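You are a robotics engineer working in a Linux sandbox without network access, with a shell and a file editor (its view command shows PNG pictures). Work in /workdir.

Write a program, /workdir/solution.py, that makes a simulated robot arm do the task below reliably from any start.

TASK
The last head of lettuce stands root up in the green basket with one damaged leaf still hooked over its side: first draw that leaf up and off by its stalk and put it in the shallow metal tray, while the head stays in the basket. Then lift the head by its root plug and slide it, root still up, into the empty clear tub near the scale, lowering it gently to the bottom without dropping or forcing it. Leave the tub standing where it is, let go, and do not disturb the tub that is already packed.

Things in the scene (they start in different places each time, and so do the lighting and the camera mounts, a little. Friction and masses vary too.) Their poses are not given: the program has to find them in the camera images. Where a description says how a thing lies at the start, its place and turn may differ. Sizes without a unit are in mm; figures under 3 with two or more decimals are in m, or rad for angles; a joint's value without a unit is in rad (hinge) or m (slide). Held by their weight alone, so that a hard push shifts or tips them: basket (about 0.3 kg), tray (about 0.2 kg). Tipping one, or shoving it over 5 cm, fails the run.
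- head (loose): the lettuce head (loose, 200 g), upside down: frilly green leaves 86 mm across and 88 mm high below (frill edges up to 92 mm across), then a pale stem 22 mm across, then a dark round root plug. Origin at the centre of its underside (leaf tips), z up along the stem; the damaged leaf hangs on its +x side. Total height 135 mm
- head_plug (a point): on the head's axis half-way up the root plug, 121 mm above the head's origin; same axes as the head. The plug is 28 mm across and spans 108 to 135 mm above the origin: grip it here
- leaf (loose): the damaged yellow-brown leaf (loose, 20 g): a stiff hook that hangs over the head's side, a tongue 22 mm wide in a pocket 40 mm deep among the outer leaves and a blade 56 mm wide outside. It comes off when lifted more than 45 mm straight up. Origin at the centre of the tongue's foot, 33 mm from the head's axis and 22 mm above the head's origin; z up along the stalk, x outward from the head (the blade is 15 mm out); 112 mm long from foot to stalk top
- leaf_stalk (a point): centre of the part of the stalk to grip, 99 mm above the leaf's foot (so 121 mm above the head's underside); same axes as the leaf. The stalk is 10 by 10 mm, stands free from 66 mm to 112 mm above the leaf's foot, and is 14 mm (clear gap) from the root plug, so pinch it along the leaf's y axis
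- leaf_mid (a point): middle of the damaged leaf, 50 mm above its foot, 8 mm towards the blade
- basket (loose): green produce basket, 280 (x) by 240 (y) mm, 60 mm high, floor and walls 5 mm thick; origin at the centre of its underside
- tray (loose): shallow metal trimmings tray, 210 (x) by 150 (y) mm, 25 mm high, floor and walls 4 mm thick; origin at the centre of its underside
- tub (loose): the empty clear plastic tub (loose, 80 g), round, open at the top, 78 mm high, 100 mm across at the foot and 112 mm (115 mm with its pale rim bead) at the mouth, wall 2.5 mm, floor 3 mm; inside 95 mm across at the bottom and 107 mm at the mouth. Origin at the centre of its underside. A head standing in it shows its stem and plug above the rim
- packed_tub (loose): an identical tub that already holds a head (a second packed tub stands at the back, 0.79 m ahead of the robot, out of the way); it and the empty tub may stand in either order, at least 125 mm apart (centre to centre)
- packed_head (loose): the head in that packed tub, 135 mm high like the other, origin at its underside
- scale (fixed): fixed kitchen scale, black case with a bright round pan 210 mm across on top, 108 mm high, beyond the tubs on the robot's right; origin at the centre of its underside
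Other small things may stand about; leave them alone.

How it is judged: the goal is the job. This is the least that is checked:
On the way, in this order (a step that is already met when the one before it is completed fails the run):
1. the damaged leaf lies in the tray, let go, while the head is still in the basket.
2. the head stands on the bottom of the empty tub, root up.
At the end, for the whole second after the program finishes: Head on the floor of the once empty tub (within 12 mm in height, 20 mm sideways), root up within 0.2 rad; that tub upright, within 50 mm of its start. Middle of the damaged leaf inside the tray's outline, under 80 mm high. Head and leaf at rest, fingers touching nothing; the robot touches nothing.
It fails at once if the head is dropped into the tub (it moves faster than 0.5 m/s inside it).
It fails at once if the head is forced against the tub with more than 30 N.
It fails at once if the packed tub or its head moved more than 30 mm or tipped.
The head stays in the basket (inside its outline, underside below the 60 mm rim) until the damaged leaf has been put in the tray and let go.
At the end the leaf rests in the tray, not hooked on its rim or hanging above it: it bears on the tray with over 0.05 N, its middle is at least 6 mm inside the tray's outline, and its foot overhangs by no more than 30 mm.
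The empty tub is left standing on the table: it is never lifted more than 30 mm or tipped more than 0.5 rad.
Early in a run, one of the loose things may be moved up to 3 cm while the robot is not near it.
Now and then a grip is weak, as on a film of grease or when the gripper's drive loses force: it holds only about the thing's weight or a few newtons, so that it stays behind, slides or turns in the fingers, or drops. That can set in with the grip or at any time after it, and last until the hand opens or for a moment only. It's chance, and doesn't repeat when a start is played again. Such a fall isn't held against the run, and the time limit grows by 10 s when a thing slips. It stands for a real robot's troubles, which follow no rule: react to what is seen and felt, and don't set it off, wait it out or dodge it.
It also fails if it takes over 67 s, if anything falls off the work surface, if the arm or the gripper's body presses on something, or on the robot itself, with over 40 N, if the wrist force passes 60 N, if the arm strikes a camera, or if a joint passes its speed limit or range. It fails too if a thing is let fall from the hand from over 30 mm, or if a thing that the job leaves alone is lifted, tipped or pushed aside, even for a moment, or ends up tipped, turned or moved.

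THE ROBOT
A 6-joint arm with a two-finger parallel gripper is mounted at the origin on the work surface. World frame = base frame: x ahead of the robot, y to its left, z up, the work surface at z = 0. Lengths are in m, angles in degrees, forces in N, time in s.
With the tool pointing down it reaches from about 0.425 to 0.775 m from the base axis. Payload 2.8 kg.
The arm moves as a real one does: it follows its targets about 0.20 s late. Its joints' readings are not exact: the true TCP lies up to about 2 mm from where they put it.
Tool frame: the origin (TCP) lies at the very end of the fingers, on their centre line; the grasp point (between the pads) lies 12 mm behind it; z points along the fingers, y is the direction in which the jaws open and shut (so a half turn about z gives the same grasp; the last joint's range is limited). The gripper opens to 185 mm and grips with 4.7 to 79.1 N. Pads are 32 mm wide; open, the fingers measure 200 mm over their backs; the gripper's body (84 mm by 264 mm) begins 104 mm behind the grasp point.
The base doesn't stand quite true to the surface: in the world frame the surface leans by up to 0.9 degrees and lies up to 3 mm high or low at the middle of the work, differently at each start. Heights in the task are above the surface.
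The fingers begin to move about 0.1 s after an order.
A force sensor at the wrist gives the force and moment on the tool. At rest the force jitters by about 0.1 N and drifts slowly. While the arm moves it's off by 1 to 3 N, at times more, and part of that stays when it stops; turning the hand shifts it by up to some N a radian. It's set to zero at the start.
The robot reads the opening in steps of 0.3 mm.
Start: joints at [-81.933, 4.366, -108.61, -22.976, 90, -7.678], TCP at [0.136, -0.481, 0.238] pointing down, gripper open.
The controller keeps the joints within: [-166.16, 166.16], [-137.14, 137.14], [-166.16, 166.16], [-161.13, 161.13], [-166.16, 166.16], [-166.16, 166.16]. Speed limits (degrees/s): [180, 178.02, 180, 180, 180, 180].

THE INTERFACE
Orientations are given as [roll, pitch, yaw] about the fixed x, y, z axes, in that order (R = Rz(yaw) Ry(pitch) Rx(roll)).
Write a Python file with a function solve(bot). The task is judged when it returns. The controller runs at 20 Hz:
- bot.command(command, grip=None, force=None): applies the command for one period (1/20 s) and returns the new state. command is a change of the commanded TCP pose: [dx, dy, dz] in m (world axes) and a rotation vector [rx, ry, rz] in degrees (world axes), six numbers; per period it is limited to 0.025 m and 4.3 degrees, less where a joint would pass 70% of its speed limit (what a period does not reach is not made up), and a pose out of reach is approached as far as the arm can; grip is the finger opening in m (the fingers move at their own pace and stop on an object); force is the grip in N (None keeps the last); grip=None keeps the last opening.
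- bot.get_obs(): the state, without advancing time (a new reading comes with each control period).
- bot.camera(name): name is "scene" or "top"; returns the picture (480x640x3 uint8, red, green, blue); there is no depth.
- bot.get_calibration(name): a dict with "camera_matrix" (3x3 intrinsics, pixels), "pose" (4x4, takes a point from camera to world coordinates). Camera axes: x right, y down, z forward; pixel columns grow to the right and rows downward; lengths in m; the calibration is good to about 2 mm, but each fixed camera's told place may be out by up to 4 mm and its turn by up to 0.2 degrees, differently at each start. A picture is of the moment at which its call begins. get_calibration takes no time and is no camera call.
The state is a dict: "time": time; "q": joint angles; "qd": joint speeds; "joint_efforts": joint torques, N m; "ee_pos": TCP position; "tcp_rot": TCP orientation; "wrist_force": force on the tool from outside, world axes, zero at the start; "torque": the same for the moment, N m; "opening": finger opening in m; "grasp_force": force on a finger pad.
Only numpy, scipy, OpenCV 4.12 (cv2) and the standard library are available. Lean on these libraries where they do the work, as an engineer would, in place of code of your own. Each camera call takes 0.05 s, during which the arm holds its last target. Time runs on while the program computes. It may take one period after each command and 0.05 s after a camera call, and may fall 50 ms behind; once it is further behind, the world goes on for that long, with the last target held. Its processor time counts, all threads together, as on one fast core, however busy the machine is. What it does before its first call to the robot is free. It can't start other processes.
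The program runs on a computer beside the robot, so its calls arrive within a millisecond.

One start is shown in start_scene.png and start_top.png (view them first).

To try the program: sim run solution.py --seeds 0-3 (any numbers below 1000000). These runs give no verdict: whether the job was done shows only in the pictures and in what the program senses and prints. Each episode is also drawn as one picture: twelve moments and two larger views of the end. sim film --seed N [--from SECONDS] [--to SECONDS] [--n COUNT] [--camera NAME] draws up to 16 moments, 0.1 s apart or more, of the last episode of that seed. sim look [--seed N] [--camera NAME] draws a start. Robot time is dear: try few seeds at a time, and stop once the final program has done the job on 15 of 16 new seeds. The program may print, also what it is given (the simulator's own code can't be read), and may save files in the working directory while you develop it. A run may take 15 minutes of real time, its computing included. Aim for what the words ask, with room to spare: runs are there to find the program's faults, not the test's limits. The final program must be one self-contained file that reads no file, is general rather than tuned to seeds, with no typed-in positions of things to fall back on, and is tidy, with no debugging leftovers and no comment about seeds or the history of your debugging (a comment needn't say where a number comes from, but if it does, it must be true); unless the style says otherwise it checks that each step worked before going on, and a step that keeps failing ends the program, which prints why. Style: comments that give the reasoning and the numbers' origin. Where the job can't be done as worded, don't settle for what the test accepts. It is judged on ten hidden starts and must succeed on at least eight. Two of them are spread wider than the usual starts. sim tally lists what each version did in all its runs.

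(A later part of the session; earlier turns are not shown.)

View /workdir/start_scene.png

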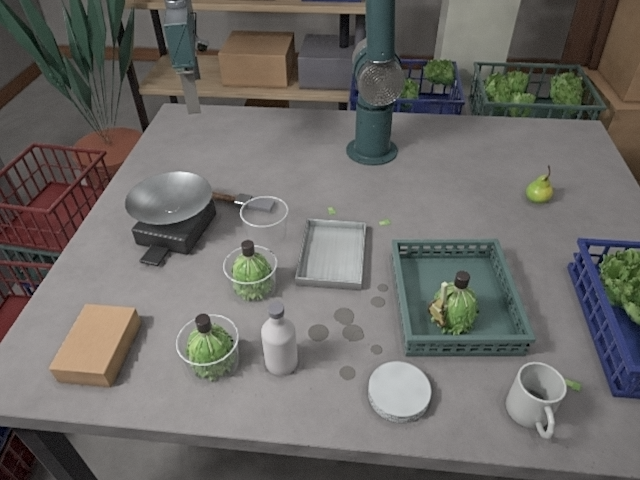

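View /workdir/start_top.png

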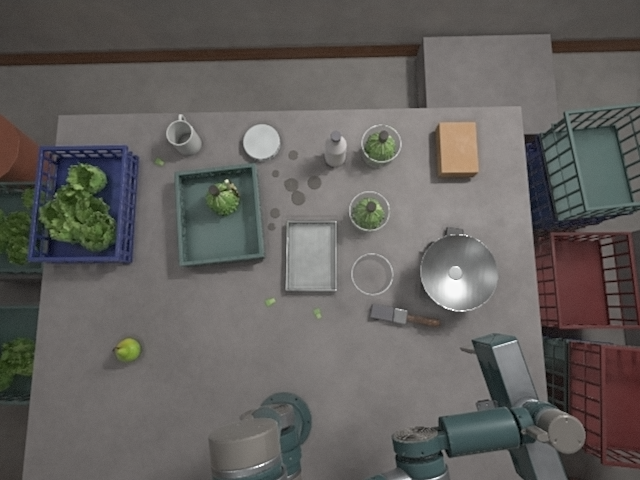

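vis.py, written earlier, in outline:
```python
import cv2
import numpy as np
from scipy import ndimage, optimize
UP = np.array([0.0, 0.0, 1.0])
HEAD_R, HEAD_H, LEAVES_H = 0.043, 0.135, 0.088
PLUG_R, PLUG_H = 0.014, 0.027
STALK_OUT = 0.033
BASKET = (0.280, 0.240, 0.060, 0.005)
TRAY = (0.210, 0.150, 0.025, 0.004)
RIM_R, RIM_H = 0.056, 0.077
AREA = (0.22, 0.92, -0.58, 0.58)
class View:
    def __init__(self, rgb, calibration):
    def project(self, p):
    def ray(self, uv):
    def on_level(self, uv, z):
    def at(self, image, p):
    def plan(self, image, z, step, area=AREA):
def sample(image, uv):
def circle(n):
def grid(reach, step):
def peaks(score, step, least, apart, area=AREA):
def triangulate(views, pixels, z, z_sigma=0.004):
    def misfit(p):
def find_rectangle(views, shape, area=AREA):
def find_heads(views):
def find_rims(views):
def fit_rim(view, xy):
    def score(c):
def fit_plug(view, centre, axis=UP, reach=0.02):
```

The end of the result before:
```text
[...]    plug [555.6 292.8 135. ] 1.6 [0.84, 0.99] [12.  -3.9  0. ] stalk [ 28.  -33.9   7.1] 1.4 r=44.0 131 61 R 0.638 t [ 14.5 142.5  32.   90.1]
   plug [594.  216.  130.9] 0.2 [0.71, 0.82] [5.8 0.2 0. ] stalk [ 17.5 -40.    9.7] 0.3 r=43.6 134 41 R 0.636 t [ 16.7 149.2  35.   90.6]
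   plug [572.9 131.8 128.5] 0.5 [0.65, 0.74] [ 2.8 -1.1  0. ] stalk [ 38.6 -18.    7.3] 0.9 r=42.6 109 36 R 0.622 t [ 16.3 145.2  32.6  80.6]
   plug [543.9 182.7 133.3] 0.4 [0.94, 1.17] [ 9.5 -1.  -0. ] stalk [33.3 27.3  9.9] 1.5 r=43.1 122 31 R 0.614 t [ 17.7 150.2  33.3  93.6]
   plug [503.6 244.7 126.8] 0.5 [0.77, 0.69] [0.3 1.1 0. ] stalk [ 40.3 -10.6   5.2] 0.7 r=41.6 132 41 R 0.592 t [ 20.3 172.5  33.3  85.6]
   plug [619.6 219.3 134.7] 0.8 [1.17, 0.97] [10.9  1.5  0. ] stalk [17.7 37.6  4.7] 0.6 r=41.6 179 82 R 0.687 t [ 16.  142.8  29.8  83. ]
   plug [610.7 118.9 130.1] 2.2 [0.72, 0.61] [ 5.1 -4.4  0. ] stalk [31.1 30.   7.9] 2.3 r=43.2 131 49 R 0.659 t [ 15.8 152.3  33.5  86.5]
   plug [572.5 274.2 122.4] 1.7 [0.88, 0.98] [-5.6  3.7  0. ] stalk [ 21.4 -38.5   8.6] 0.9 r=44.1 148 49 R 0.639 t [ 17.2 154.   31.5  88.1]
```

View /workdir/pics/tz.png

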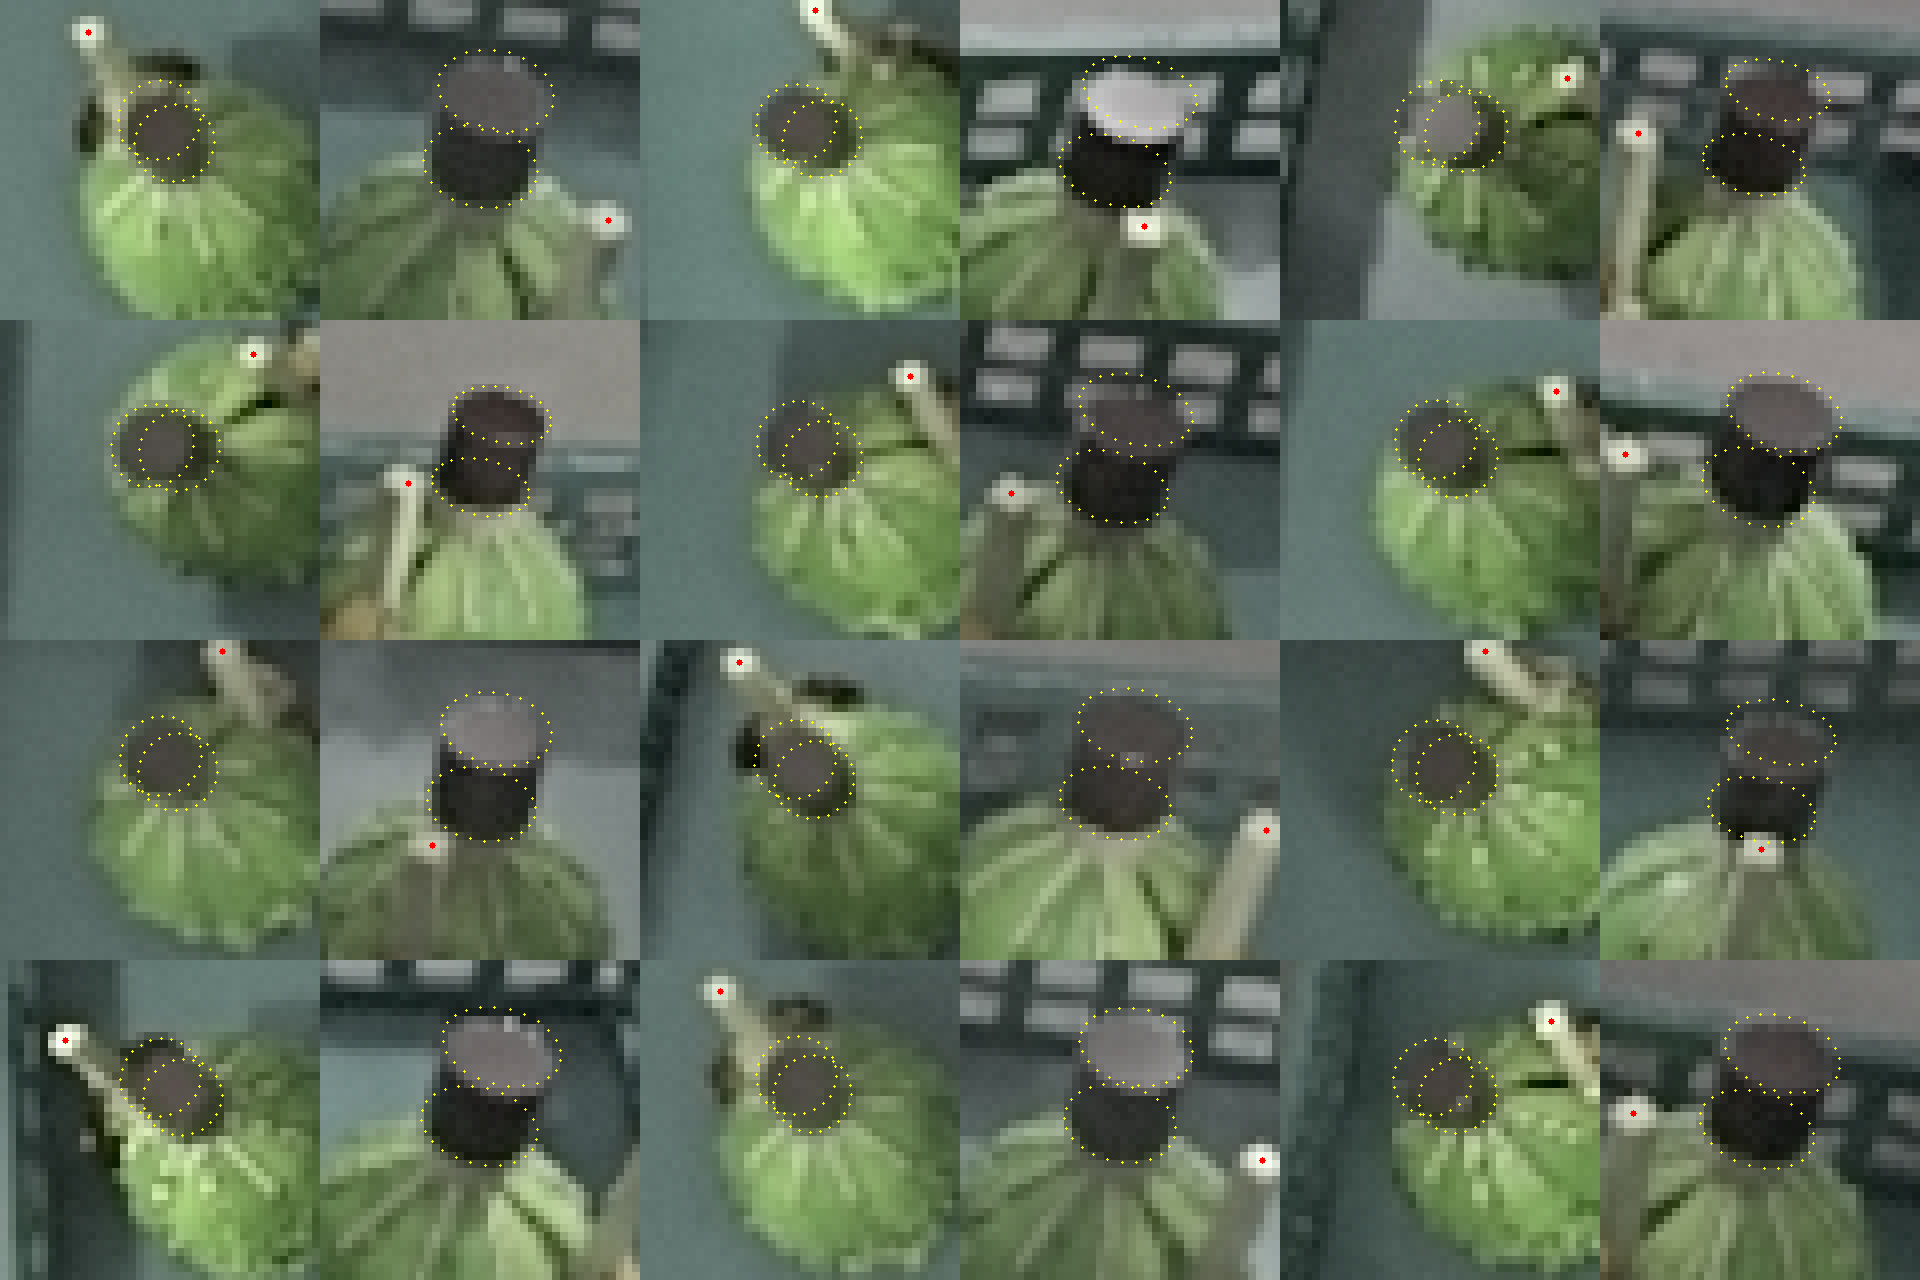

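```bash
cd /workdir; cat > ex1_body.py <<'E'

import pickle
from scipy.spatial.transform import Rotation as Rot
LOG=[];PICS=[]
def down(yaw,tilt=0): return Rot.from_euler("z",yaw)*Rot.from_euler("y",-tilt)*Rot.from_euler("x",np.pi)
class Arm:
    def __init__(s,bot):
        s.bot=bot; s.o=bot.get_obs(); s.p=np.array(s.o["ee_pos"]); s.r=Rot.from_euler("xyz",s.o["tcp_rot"],degrees=True); s.tag=""
    def step(s,p=None,r=None,grip=None,force=None):
        p=s.p if p is None else p; r=s.r if r is None else r
        s.o=s.bot.command(np.r_[p-s.p,(r*s.r.inv()).as_rotvec(degrees=True)],grip=grip,force=force); s.p,s.r=p,r
        LOG.append(dict(s.o,cmd=p,tag=s.tag))
    def wait(s,t,**k):
        for _ in range(round(t*20)): s.step(**k)
    def move(s,p,r=None,v=0.3,**k):
        r=s.r if r is None else r; p0,r0=s.p,s.r; p=np.array(p); rv=(r*r0.inv()).as_rotvec()
        T=max(np.linalg.norm(p-p0)/v*1.5,np.linalg.norm(rv)/1.2*1.5,0.4); n=int(T*20)+1
        for i in range(1,n+1):
            u=i/n; u=u*u*(3-2*u); s.step(p0+(p-p0)*u,Rot.from_rotvec(rv*u)*r0,**k)
    def look(s,tag):
        d={n:s.bot.camera(n) for n in("top","scene")}; d.update({n+"_cal":s.bot.get_calibration(n) for n in("top","scene")}); d["obs"]=s.o; d["tag"]=tag; PICS.append(d)
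        print(tag,round(s.o["time"],2),"err",((s.o["ee_pos"]-s.p)*1e3).round(1),"q",s.o["q"].round(),"F",s.o["wrist_force"].round(2),s.o["opening"],s.o["grasp_force"])
        return [View(d[n],d[n+"_cal"]) for n in("top","scene")]
def solve(bot):
  try:
    a=Arm(bot); V=a.look("start")
    tr=find_rectangle(V,TRAY); ba=find_rectangle(V,BASKET); H=find_heads(V); Rm=find_rims(V)
    h=min(H,key=lambda h:np.linalg.norm(h[0]-ba[1]))[0]
    f=[fit_plug(v,np.append(h,.1265)) for v in V]; P,e=triangulate(V,[x for x,b in f],.129,.003)
    px,s,o=find_stalk([(v,x-v.project(P)) for v,(x,b) in zip(V,f)],P); S,e=triangulate(V,px,P[2]+.007,.003)
    tub=max(Rm[:3],key=lambda r:min(np.linalg.norm(r[0]-h[0]) for h in H))[0]
    T,e=triangulate(V,[fit_rim(v,tub)[0] for v in V],RIM_H,.003)
    yaw=np.arctan2(*(S-P)[1::-1]); print(P,S,T,np.degrees(yaw))
    a.move([.42,-.25,.25],down(-.6),grip=.04); a.move([S[0],S[1],.2],down(yaw)); a.wait(.5); a.look("hover")
    a.wait(.6,grip=0.0); a.look("hover shut"); a.wait(.6,grip=0.04)
    a.tag="descend"; a.move(S-[0,0,.026],v=.1); a.wait(.4); a.look("around")
    a.tag="close"; a.wait(1,grip=0,force=15); a.look("pinched")
    a.tag="lift"; a.move(a.p+[0,0,.12],v=.1); a.wait(.4); a.look("lifted")
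    a.tag="carry"; t=np.radians(40); foot=np.r_[tr[1]+[.055,0],.004]
    ax=lambda t:np.array([-np.sin(t),0,np.cos(t)])
    a.move(foot+ax(t)*.087+[0,0,.1],down(0,t)); a.move(foot+ax(t)*.087+[0,0,.02],v=.15); a.wait(.5,force=5); a.look("tilted")
    a.tag="touch"; f0=a.o["wrist_force"][2]
    for i in range(50):
        a.step(a.p-[0,0,.001])
    a.wait(.4); a.look("pressed")
    a.tag="open"; a.wait(.6,grip=.04); a.look("open")
    a.move(a.p+[0,0,.06],v=.15); a.move([a.p[0],a.p[1],.22],down(0)); a.wait(.3); a.look("left")
    a.move([P[0],P[1],.2],grip=.06); a.tag="descend2"; a.move(P-[0,0,.014],v=.1); a.wait(.4); a.look("around2")
    a.tag="close2"; a.wait(1,grip=0,force=30); a.look("held")
    a.tag="lift2"; a.move(a.p+[0,0,.11],v=.15); a.wait(.4); a.look("lifted2")
    a.tag="carry2"; a.move([T[0],T[1],a.p[2]]); a.wait(.5); a.look("above")
    a.tag="insert"; a.move([T[0],T[1],.13],v=.08); a.wait(.3); f0=a.o["wrist_force"][2]
    for i in range(50):
        a.step(a.p-[0,0,.0005])
        if a.o["wrist_force"][2]>f0+2.5: break
    a.wait(.3); a.look("bottom"); a.wait(.6,grip=.06); a.move(a.p+[0,0,.1],v=.15); a.wait(.3); a.look("end")
  finally:
    pickle.dump((LOG,PICS),open("/workdir/data/ex1.pkl","wb"))
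E
cat vis.py ex1_body.py > ex1.py; sim run ex1.py --seeds 1; sim tally; ls pics
```

```text
seed 1: stopped at 14.76 s: the arm or the gripper's body pressed on something with over 40 N (14.76 s, 0.28 s of it while the program computed)
  peaks (forces smoothed over 0.04 s; joint_speed as a share of its limit): {'wrist_N': 7.92, 'joint_speed': 0.69}
  printed:
    start 0.0 err [0. 0. 0.] q [ -82.    4. -109.  -23.   90.   -8.] F [0. 0. 0.] 0.184704 0.0
    [0.5524979  0.2735308  0.12764039] [0.59499773 0.26945634 0.1333406 ] [ 0.53581077 -0.3661879   0.07532403] -5.476206890792815
    hover 5.53 err [ 0.1 -0.8  1. ] q [ 18.  29. -82. -21.  90.  24.] F [1.39 3.84 0.13] 0.039936 0.0
    hover shut 6.22 err [ 0.1 -0.5  0.8] q [ 18.  29. -82. -21.  90.  24.] F [1.29 3.94 0.12] 0.000312 0.0
    around 8.72 err [ 0.2 -0.4  1.3] q [ 18.  36. -91. -38.  90.  24.] F [1.35 4.03 0.1 ] 0.039936 0.0
    pinched 9.82 err [ 0.1 -0.5  0.8] q [ 18.  37. -91. -38.  90.  24.] F [1.17 3.98 0.05] 0.009984 14.98290091753006
    lifted 12.18 err [-0.  -0.5  0.4] q [ 18.  28. -78. -16.  90.  24.] F [ 1.26  3.84 -0.23] 0.009984 14.982842803001404
seed 1 drawn, picture: /workdir/pics/film_13_1.png
1 run
version 1, grab.py: 12 runs, on seeds 0-11; peak wrist force 0 N, highest fall 0 mm, largest shift of a thing to be left alone 1 mm
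version 2, ex1.py: 1 runs, on seeds 1; peak wrist force 8 N, highest fall 0 mm, largest shift of a thing to be left alone 0 mm
The program as it stands hasn't run.
film_13_1.png
look_1.png
m_scene0.png
m_scene1.png
m_top0.png
m_top1.png
t.png
tz.png
z_scene.png
z_top.png
```

View /workdir/pics/film_13_1.png

```bash
cd /workdir; cat > a1.py <<'E'
import pickle,numpy as np,cv2
from vis import *
np.set_printoptions(precision=2,suppress=True,linewidth=200)
L,P=pickle.load(open("data/ex1.pkl","rb"))
for l in L[::4]+L[-8:]: print(l["tag"],round(l["time"],2),l["q"].round(),l["ee_pos"]*1e3,(l["cmd"]-l["ee_pos"])*1e3,l["tcp_rot"].round(1),l["wrist_force"],round(l["opening"]*1e3,1),round(l["grasp_force"],1))
t=[]
for n in("scene","top"):
  r=[]
  for d in P[1:6]:
    v=View(d[n],d[n+"_cal"]); u=np.int32(v.project(d["obs"]["ee_pos"])); im=cv2.resize(d[n][u[1]-64:u[1]+64,u[0]-48:u[0]+48,::-1],None,fx=4,fy=4,interpolation=cv2.INTER_CUBIC)
    cv2.circle(im,tuple(np.int32((v.project(d["obs"]["ee_pos"])-u+[48.5,64.5])*4).tolist()),2,(0,0,255),-1); r.append(im)
  t.append(np.hstack(r))
cv2.imwrite("pics/t.png",np.vstack(t))
E
python3 a1.py
```

View /workdir/pics/t.png

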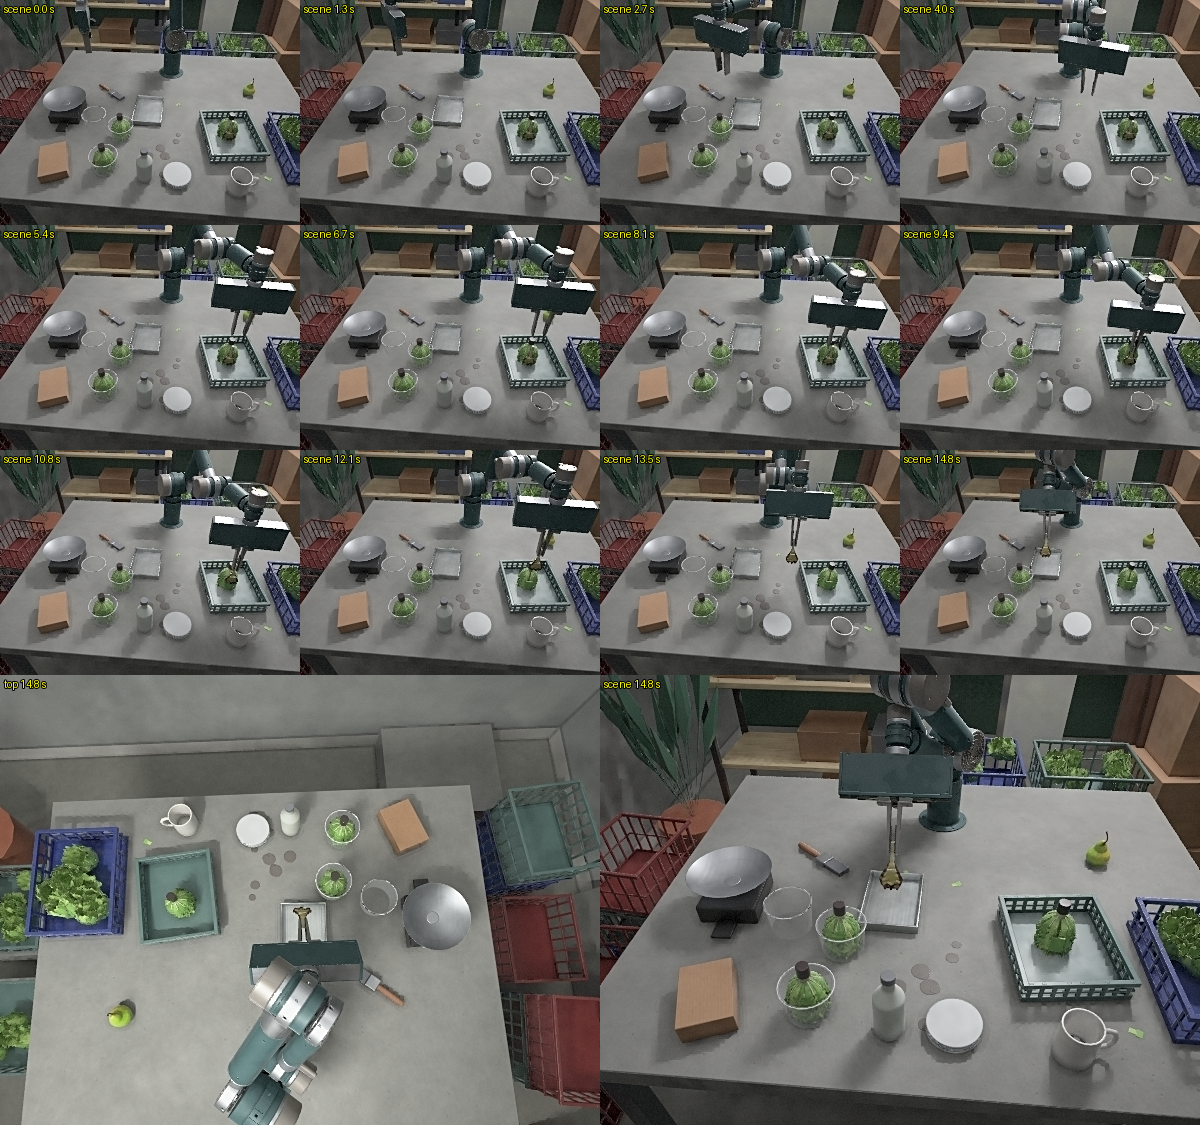

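```text
 0.42 [ -82.    4. -109.  -23.   90.   -8.] [ 135.61 -480.75  237.7 ] [0.63 0.49 0.03] [-180.     0.1  -74.3] [-0.02  0.05 -0.1 ] 184.7 0.0
 0.62 [ -82.    4. -109.  -23.   90.   -8.] [ 137.29 -480.21  239.35] [12.51 10.95 -1.03] [180.   -0.1 -74.1] [-0.62 -0.22  0.2 ] 164.1 0.0
 0.82 [ -80.    3. -110.  -23.   90.   -8.] [ 152.64 -467.9   239.84] [25.27 21.46 -0.3 ] [180.   -0.1 -71.9] [-0.66 -0.37 -0.33] 127.0 0.0
 1.02 [ -76.    1. -112.  -23.   90.   -8.] [ 181.85 -445.5   241.58] [34.42 30.19 -0.38] [180.   -0.2 -67.9] [-0.52 -0.26  0.06] 89.2 0.0
 1.23 [ -70.   -1. -113.  -23.   90.   -8.] [ 220.29 -414.78  243.38] [40.27 35.4  -0.27] [180.   -0.3 -62.4] [-0.35  0.47  0.07] 51.8 0.0
 1.43 [ -63.   -2. -114.  -22.   90.   -7.] [ 264.24 -379.33  245.33] [42.22 37.2  -0.24] [180.   -0.3 -56.2] [ 2.27  1.4  -0.54] 40.2 0.0
 1.62 [ -56.   -2. -114.  -22.   90.   -6.] [ 308.59 -341.21  245.68] [41.07 34.14  1.29] [180.   -0.1 -49.9] [ 0.71  1.86 -0.66] 39.9 0.0
 1.82 [ -49.   -2. -113.  -21.   90.   -6.] [ 349.94 -305.76  248.11] [35.92 28.06  0.41] [180.   -0.2 -43.9] [1.79 2.43 1.23] 39.9 0.0
 2.02 [ -44.   -1. -111.  -21.   90.   -5.] [ 384.81 -276.98  249.59] [25.94 19.47  0.01] [180.   -0.2 -39. ] [ 1.45  2.13 -0.28] 39.9 0.0
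 2.23 [ -40.    1. -110.  -21.   90.   -5.] [ 408.41 -257.56  250.59] [11.59  7.56 -0.59] [180.   -0.2 -35.7] [ 2.84  3.18 -0.1 ] 39.9 0.0
 2.42 [ -39.    2. -109.  -21.   90.   -4.] [ 418.33 -250.48  250.73] [ 4.22  8.05 -1.46] [180.   -0.2 -34.5] [1.53 1.75 0.03] 39.9 0.0
 2.62 [ -38.    2. -109.  -21.   90.   -4.] [ 423.83 -241.29  250.54] [ 5.87 20.07 -3.31] [180.   -0.1 -33.9] [1.45 1.79 1.01] 39.9 0.0
 2.83 [ -35.    1. -110.  -21.   90.   -2.] [ 431.1  -218.82  246.85] [ 9.56 30.15 -2.76] [-180.     0.1  -32.6] [1.17 1.6  0.27] 39.9 0.0
 3.02 [ -31.    1. -111.  -22.   90.   -0.] [ 442.32 -185.83  244.18] [12.38 38.81 -4.09] [-180.     0.   -30.8] [1.45 1.39 0.05] 39.9 0.0
 3.23 [ -26.    1. -112.  -23.   90.    3.] [ 456.44 -144.24  241.18] [14.58 45.68 -5.76] [-180.    -0.1  -28.5] [ 2.26  2.33 -0.97] 39.9 0.0
 3.42 [ -19.    1. -112.  -24.   90.    6.] [472.65 -95.89 237.96] [16.23 50.34 -7.64] [-180.    -0.3  -25.8] [2.63 2.73 0.68] 39.9 0.0
 3.62 [ -13.    3. -112.  -25.   90.   10.] [487.58 -42.55 229.46] [19.92 52.27 -4.46] [180.    0.2 -22.8] [ 1.63  2.52 -1.33] 39.9 0.0
 3.83 [  -6.    6. -109.  -26.   90.   14.] [506.13  12.   224.55] [19.99 53.   -4.87] [180.    0.1 -19.7] [ 1.71  2.74 -0.35] 39.9 0.0
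 4.03 [  -0.   10. -106.  -26.   90.   17.] [524.39  66.61 219.29] [19.58 51.4  -4.71] [180.    0.2 -16.7] [ 0.44  3.62 -0.48] 39.9 0.0
 4.22 [   5.   14. -102.  -26.   90.   19.] [542.8  119.06 214.94] [17.5  47.42 -5.02] [-180.     0.   -13.7] [ 1.84  3.02 -0.63] 39.9 0.0
 4.42 [ 10.  19. -97. -25.  90.  21.] [559.65 167.16 211.07] [14.68 40.96 -5.16] [-179.9   -0.2  -11.1] [1.51 3.04 0.84] 39.9 0.0
 4.62 [ 14.  23. -92. -24.  90.  22.] [573.28 208.37 207.04] [12.03 32.31 -4.27] [-179.9   -0.2   -8.8] [2.61 3.94 0.14] 39.9 0.0
 4.83 [ 16.  26. -87. -23.  90.  23.] [583.82 240.4  203.88] [ 8.62 21.48 -3.15] [-179.9   -0.2   -7. ] [ 1.59  4.55 -0.34] 39.9 0.0
 5.03 [ 18.  28. -84. -22.  90.  24.] [590.89 260.85 201.87] [ 4.11  8.6  -1.87] [-179.9   -0.1   -5.9] [1.39 4.19 0.05] 39.9 0.0
 5.22 [ 18.  29. -82. -22.  90.  24.] [594.21 267.82 201.  ] [ 0.79  1.64 -1.  ] [-180.    -0.1   -5.5] [1.46 4.28 0.06] 39.9 0.0
 5.42 [ 18.  29. -82. -21.  90.  24.] [594.93 268.55 201.03] [ 0.07  0.9  -1.03] [-180.    -0.1   -5.5] [ 1.32  3.9  -0.03] 39.9 0.0
 5.72 [ 18.  29. -82. -21.  90.  24.] [595.07 268.85 200.84] [-0.07  0.61 -0.84] [180.   -0.1  -5.5] [1.15 3.89 0.12] 39.9 0.0
 5.92 [ 18.  29. -82. -21.  90.  24.] [595.06 268.95 200.79] [-0.07  0.5  -0.79] [180.   -0.1  -5.5] [ 1.17  3.88 -0.02] 10.6 0.0
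 6.12 [ 18.  29. -82. -21.  90.  24.] [595.07 268.98 200.8 ] [-0.07  0.48 -0.8 ] [180.   -0.1  -5.5] [1.25 3.88 0.07] 0.3 0.0
 6.42 [ 18.  29. -82. -21.  90.  24.] [595.06 268.98 200.8 ] [-0.07  0.47 -0.8 ] [180.   -0.1  -5.5] [1.28 3.94 0.19] 0.3 0.0
 6.62 [ 18.  29. -82. -21.  90.  24.] [595.06 268.97 200.78] [-0.06  0.48 -0.78] [180.   -0.1  -5.5] [1.21 4.08 0.2 ] 30.0 0.0
 6.83 [ 18.  29. -82. -21.  90.  24.] [595.05 268.98 200.75] [-0.05  0.47 -0.75] [180.   -0.1  -5.5] [1.14 3.88 0.31] 39.9 0.0
descend 7.03 [ 18.  29. -82. -21.  90.  24.] [595.06 268.99 200.8 ] [-0.06  0.47 -2.15] [180.   -0.1  -5.5] [1.05 3.93 0.16] 39.9 0.0
descend 7.22 [ 18.  29. -82. -22.  90.  24.] [595.87 269.27 199.75] [ -0.87   0.19 -10.69] [-180.    -0.2   -5.5] [1.34 3.66 0.43] 39.9 0.0
descend 7.42 [ 18.  30. -83. -24.  90.  24.] [595.83 269.23 189.23] [ -0.83   0.22 -16.25] [-180.    -0.2   -5.5] [1.12 3.86 0.21] 39.9 0.0
descend 7.62 [ 18.  31. -85. -26.  90.  24.] [595.28 269.05 172.23] [ -0.28   0.41 -18.56] [180.   -0.1  -5.5] [0.89 3.89 0.06] 39.9 0.0
descend 7.83 [ 18.  33. -87. -30.  90.  24.] [595.12 268.99 153.03] [ -0.12   0.46 -18.67] [180.   -0.1  -5.5] [0.82 4.63 0.87] 39.9 0.0
descend 8.03 [ 18.  34. -89. -33.  90.  24.] [595.05 268.95 134.17] [ -0.05   0.5  -15.88] [180.   -0.1  -5.5] [1.04 4.68 0.16] 39.9 0.0
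descend 8.22 [ 18.  36. -90. -36.  90.  24.] [594.94 268.92 118.79] [  0.06   0.53 -10.1 ] [180.   -0.1  -5.5] [ 1.12  4.1  -0.29] 39.9 0.0
descend 8.43 [ 18.  36. -91. -37.  90.  24.] [594.87 268.93 110.17] [ 0.13  0.53 -2.83] [180.   -0.1  -5.5] [ 1.3   3.9  -0.28] 39.9 0.0
descend 8.62 [ 18.  36. -91. -37.  90.  24.] [595.18 269.03 108.7 ] [-0.19  0.43 -1.36] [180.   -0.1  -5.5] [1.45 3.89 0.15] 39.9 0.0
close 8.93 [ 18.  36. -91. -38.  90.  24.] [595.16 268.99 108.31] [-0.16  0.47 -0.97] [180.   -0.1  -5.5] [1.06 3.98 0.15] 39.9 0.0
close 9.12 [ 18.  37. -91. -38.  90.  24.] [595.11 268.97 108.19] [-0.11  0.49 -0.85] [180.   -0.1  -5.5] [0.81 4.57 0.34] 10.6 3.0
close 9.32 [ 18.  37. -91. -38.  90.  24.] [595.07 268.95 108.13] [-0.07  0.5  -0.79] [180.   -0.1  -5.5] [1.16 4.01 0.09] 10.0 15.0
close 9.53 [ 18.  37. -91. -38.  90.  24.] [595.08 268.93 108.1 ] [-0.08  0.53 -0.75] [180.   -0.1  -5.5] [1.21 3.9  0.03] 10.0 15.0
close 9.72 [ 18.  37. -91. -38.  90.  24.] [595.08 268.93 108.1 ] [-0.09  0.52 -0.76] [180.   -0.1  -5.5] [1.35 3.88 0.05] 10.0 15.0
lift 10.03 [ 18.  37. -91. -38.  90.  24.] [595.06 268.92 108.1 ] [-0.07  0.54  0.25] [180.   -0.1  -5.5] [1.18 3.99 0.05] 10.0 15.0
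lift 10.22 [ 18.  37. -91. -37.  90.  24.] [594.79 268.83 107.92] [0.21 0.63 7.87] [179.9  -0.1  -5.5] [2.44 4.06 0.53] 10.0 15.0
lift 10.43 [ 18.  36. -90. -36.  90.  24.] [592.96 268.22 113.83] [ 2.04  1.24 15.07] [179.8   0.3  -5.5] [ 1.29  3.93 -0.43] 10.0 15.0
lift 10.62 [ 18.  34. -89. -34.  90.  24.] [594.76 268.84 130.38] [ 0.24  0.62 15.5 ] [180.   -0.1  -5.5] [ 2.01  3.71 -0.91] 10.0 15.0
lift 10.82 [ 18.  33. -88. -31.  90.  24.] [595.05 268.92 147.88] [-0.06  0.53 17.03] [180.   -0.1  -5.5] [ 0.88  4.64 -0.11] 10.0 15.0
lift 11.03 [ 18.  32. -86. -27.  90.  24.] [595.24 268.96 166.95] [-0.24  0.49 17.22] [180.   -0.1  -5.5] [ 0.82  3.69 -0.05] 10.0 15.0
lift 11.22 [ 18.  30. -84. -24.  90.  24.] [595.29 269.   185.96] [-0.3   0.46 15.87] [180.   -0.1  -5.5] [ 1.31  4.32 -0.09] 10.0 15.0
lift 11.43 [ 18.  29. -82. -21.  90.  24.] [595.3  269.02 203.24] [-0.3   0.43 12.84] [180.   -0.1  -5.5] [ 1.46  3.93 -0.62] 10.0 15.0
lift 11.62 [ 18.  28. -80. -18.  90.  24.] [595.28 268.98 216.98] [-0.28  0.48  8.12] [180.   -0.1  -5.5] [ 1.18  3.68 -0.13] 10.0 15.0
lift 11.82 [ 18.  28. -79. -17.  90.  24.] [595.25 268.98 225.37] [-0.26  0.47  1.97] [180.   -0.1  -5.5] [1.39 3.97 0.13] 10.0 15.0
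lift 12.03 [ 18.  28. -78. -16.  90.  24.] [595.05 268.92 227.58] [-0.05  0.53 -0.24] [180.   -0.1  -5.5] [ 1.53  3.77 -0.22] 10.0 15.0
carry 12.32 [ 18.  28. -78. -16.  90.  24.] [595.01 268.93 227.95] [-0.28 -0.07 -0.69] [180.   -0.1  -5.5] [ 1.52  3.91 -0.19] 10.0 15.0
carry 12.53 [ 18.  28. -79. -17.  90.  24.] [594.67 268.7  230.07] [ -5.96 -13.28  -4.76] [-179.9   -0.5   -5.5] [1.82 4.69 0.78] 10.0 15.0
carry 12.72 [ 18.  25. -84. -22.  89.  23.] [587.56 255.52 227.39] [-11.59 -28.53  -6.2 ] [-179.8   -2.    -5.1] [1.28 4.   0.55] 10.0 15.0
carry 12.93 [ 16.  21. -94. -30.  89.  21.] [575.67 227.03 223.68] [-17.59 -39.97  -8.26] [-179.6   -4.9   -4.7] [2.34 4.63 1.25] 10.0 15.0
carry 13.12 [  13.   16. -107.  -42.   88.   17.] [558.84 187.01 218.06] [-22.21 -47.83  -9.57] [-179.5   -9.    -4.1] [1.44 5.44 1.22] 10.0 15.0
carry 13.32 [   9.   12. -120.  -56.   88.   12.] [538.56 138.64 210.98] [-25.36 -51.75 -10.06] [-179.4  -13.9   -3.5] [1.13 5.15 0.27] 10.0 15.0
carry 13.53 [   3.   10. -134.  -73.   89.    5.] [516.22  85.48 202.9 ] [-26.84 -51.76  -9.67] [-179.4  -19.3   -2.9] [ 0.17  4.05 -0.09] 10.0 15.0
carry 13.72 [  -5.   12. -146.  -94.   92.   -3.] [493.57  32.14 197.25] [-26.83 -48.94 -11.33] [-179.4  -25.    -2.2] [-0.1   3.67  0.66] 10.0 15.0
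carry 13.93 [ -14.   21. -157. -117.   97.  -11.] [471.   -17.88 188.46] [-24.12 -43.27  -8.95] [-179.6  -30.    -1.5] [-0.8   4.03  1.29] 10.0 15.0
carry 14.12 [ -24.   33. -164. -138.  103.  -19.] [453.95 -59.34 179.9 ] [-22.59 -36.43  -5.41] [-179.5  -33.4   -1. ] [-1.28  4.17  0.41] 10.0 15.0
carry 14.32 [ -31.   40. -166. -148.  108.  -26.] [451.71 -95.7  180.74] [-29.93 -21.45  -9.34] [-179.8  -36.5   -0.4] [-1.51  4.03  1.79] 10.0 15.0
carry 14.53 [ -36.   44. -166. -152.  111.  -30.] [ 450.27 -118.73  180.29] [-30.83  -3.63 -10.44] [180.  -38.3  -0.1] [-1.59  3.91  1.08] 10.0 15.0
carry 14.72 [ -37.   47. -166. -155.  113.  -31.] [ 449.77 -125.67  178.2 ] [-30.33   3.31 -24.25] [179.8 -39.1   0.2] [-1.49  4.13  2.11] 10.0 15.0
carry 14.38 [ -33.   41. -166. -149.  109.  -27.] [ 451.41 -103.01  180.83] [-30.91 -17.    -9.84] [-179.9  -37.1   -0.3] [-1.48  3.63  1.91] 10.0 15.0
carry 14.43 [ -34.   42. -166. -151.  110.  -28.] [ 451.02 -109.35  180.68] [-31.31 -12.42  -9.95] [-179.9  -37.6   -0.2] [-1.06  3.65  1.17] 10.0 15.0
carry 14.47 [ -35.   43. -166. -151.  111.  -29.] [ 450.63 -114.62  180.48] [-31.19  -7.75  -9.83] [-180.   -38.    -0.1] [-1.74  4.4   1.04] 10.0 15.0
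carry 14.53 [ -36.   44. -166. -152.  111.  -30.] [ 450.27 -118.73  180.29] [-30.83  -3.63 -10.44] [180.  -38.3  -0.1] [-1.59  3.91  1.08] 10.0 15.0
carry 14.57 [ -37.   44. -166. -153.  112.  -30.] [ 449.97 -121.65  180.26] [-30.53  -0.72 -12.68] [180.  -38.6   0. ] [-1.53  4.16  1.26] 10.0 15.0
carry 14.62 [ -37.   45. -166. -154.  112.  -30.] [ 449.72 -123.55  180.09] [-30.27   1.19 -16.04] [179.9 -38.8   0.1] [-1.26  4.12  1.6 ] 10.0 15.0
carry 14.68 [ -37.   46. -166. -154.  112.  -31.] [ 449.65 -124.82  179.57] [-30.2    2.46 -20.13] [179.9 -39.    0.1] [-1.14  4.15  1.79] 10.0 15.0
carry 14.72 [ -37.   47. -166. -155.  113.  -31.] [ 449.77 -125.67  178.2 ] [-30.33   3.31 -24.25] [179.8 -39.1   0.2] [-1.49  4.13  2.11] 10.0 15.0
```

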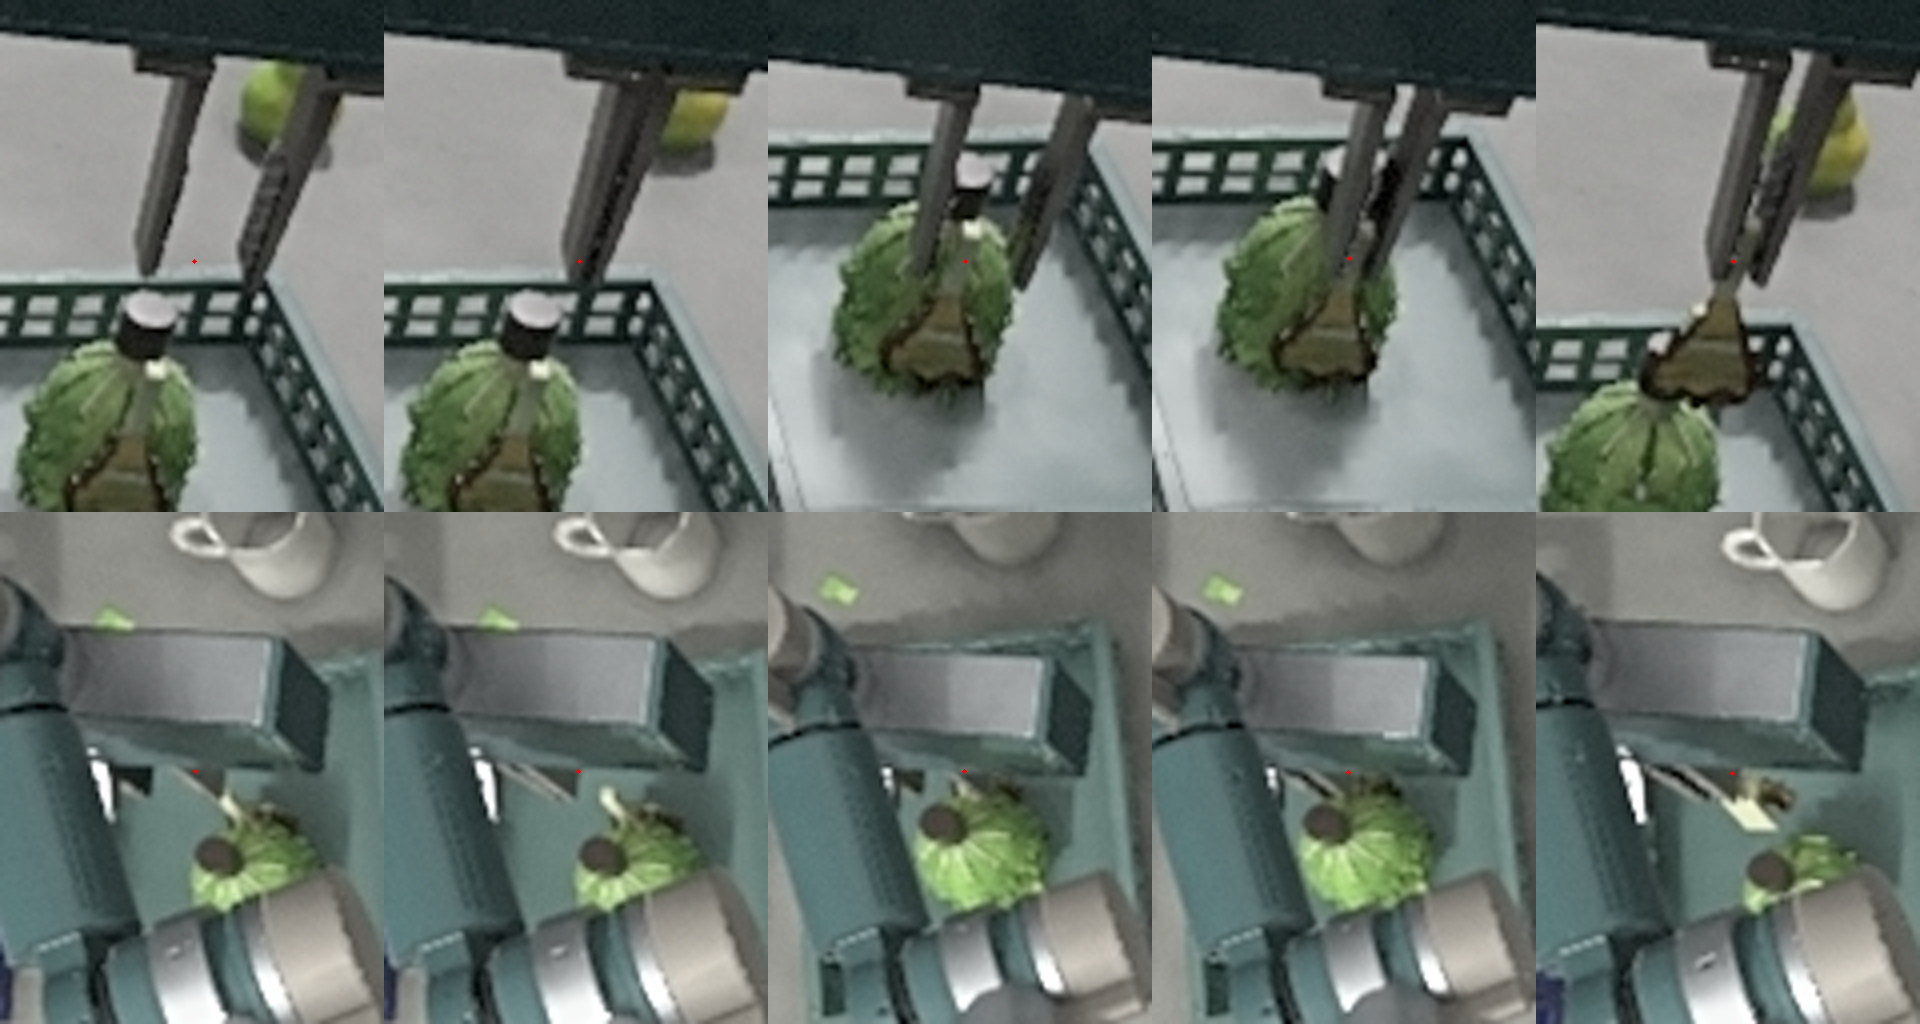

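```bash
cd /workdir; cat > kin.py <<'E'
import pickle,numpy as np
from scipy.spatial.transform import Rotation as Rot
np.set_printoptions(precision=4,suppress=True,linewidth=200)
L,P=pickle.load(open("data/ex1.pkl","rb"))
q=np.radians([l["q"] for l in L]); p=np.array([l["ee_pos"] for l in L]); R=Rot.from_euler("xyz",[l["tcp_rot"] for l in L],degrees=True).as_matrix()
q1=q[:,0]; er=np.c_[np.cos(q1),np.sin(q1),0*q1]; et=np.c_[-np.sin(q1),np.cos(q1),0*q1]; ez=np.tile([0,0,1.],(len(q),1))
d=lambda a: er*np.sin(a)[:,None]+ez*np.cos(a)[:,None]
a2=q[:,1]; a3=a2-q[:,2]; a4=a3+q[:,3]; h=np.pi/2
cols=[ez,er,et,d(a2),d(a2+h),d(a3),d(a3+h),d(a4),d(a4+h),R[:,:,2]]
A=np.stack(cols,-1).reshape(-1,len(cols)); x=np.linalg.lstsq(A,p.ravel(),rcond=None)[0]; print(x,np.abs(A@x-p.ravel()).max())
print(np.abs((d(a4)*R[:,:,2]).sum(1)).max(), (et*R[:,:,2]).sum(1)[-1],np.cos(q[-1,4]))
E
python3 kin.py
```

```text
[ 0.2636  0.      0.0668  0.3639 -0.      0.2775 -0.      0.2123 -0.      0.2797] 9.43689570931383e-16
8.881784197001252e-16 0.3828767289189897 -0.38287672891899
```

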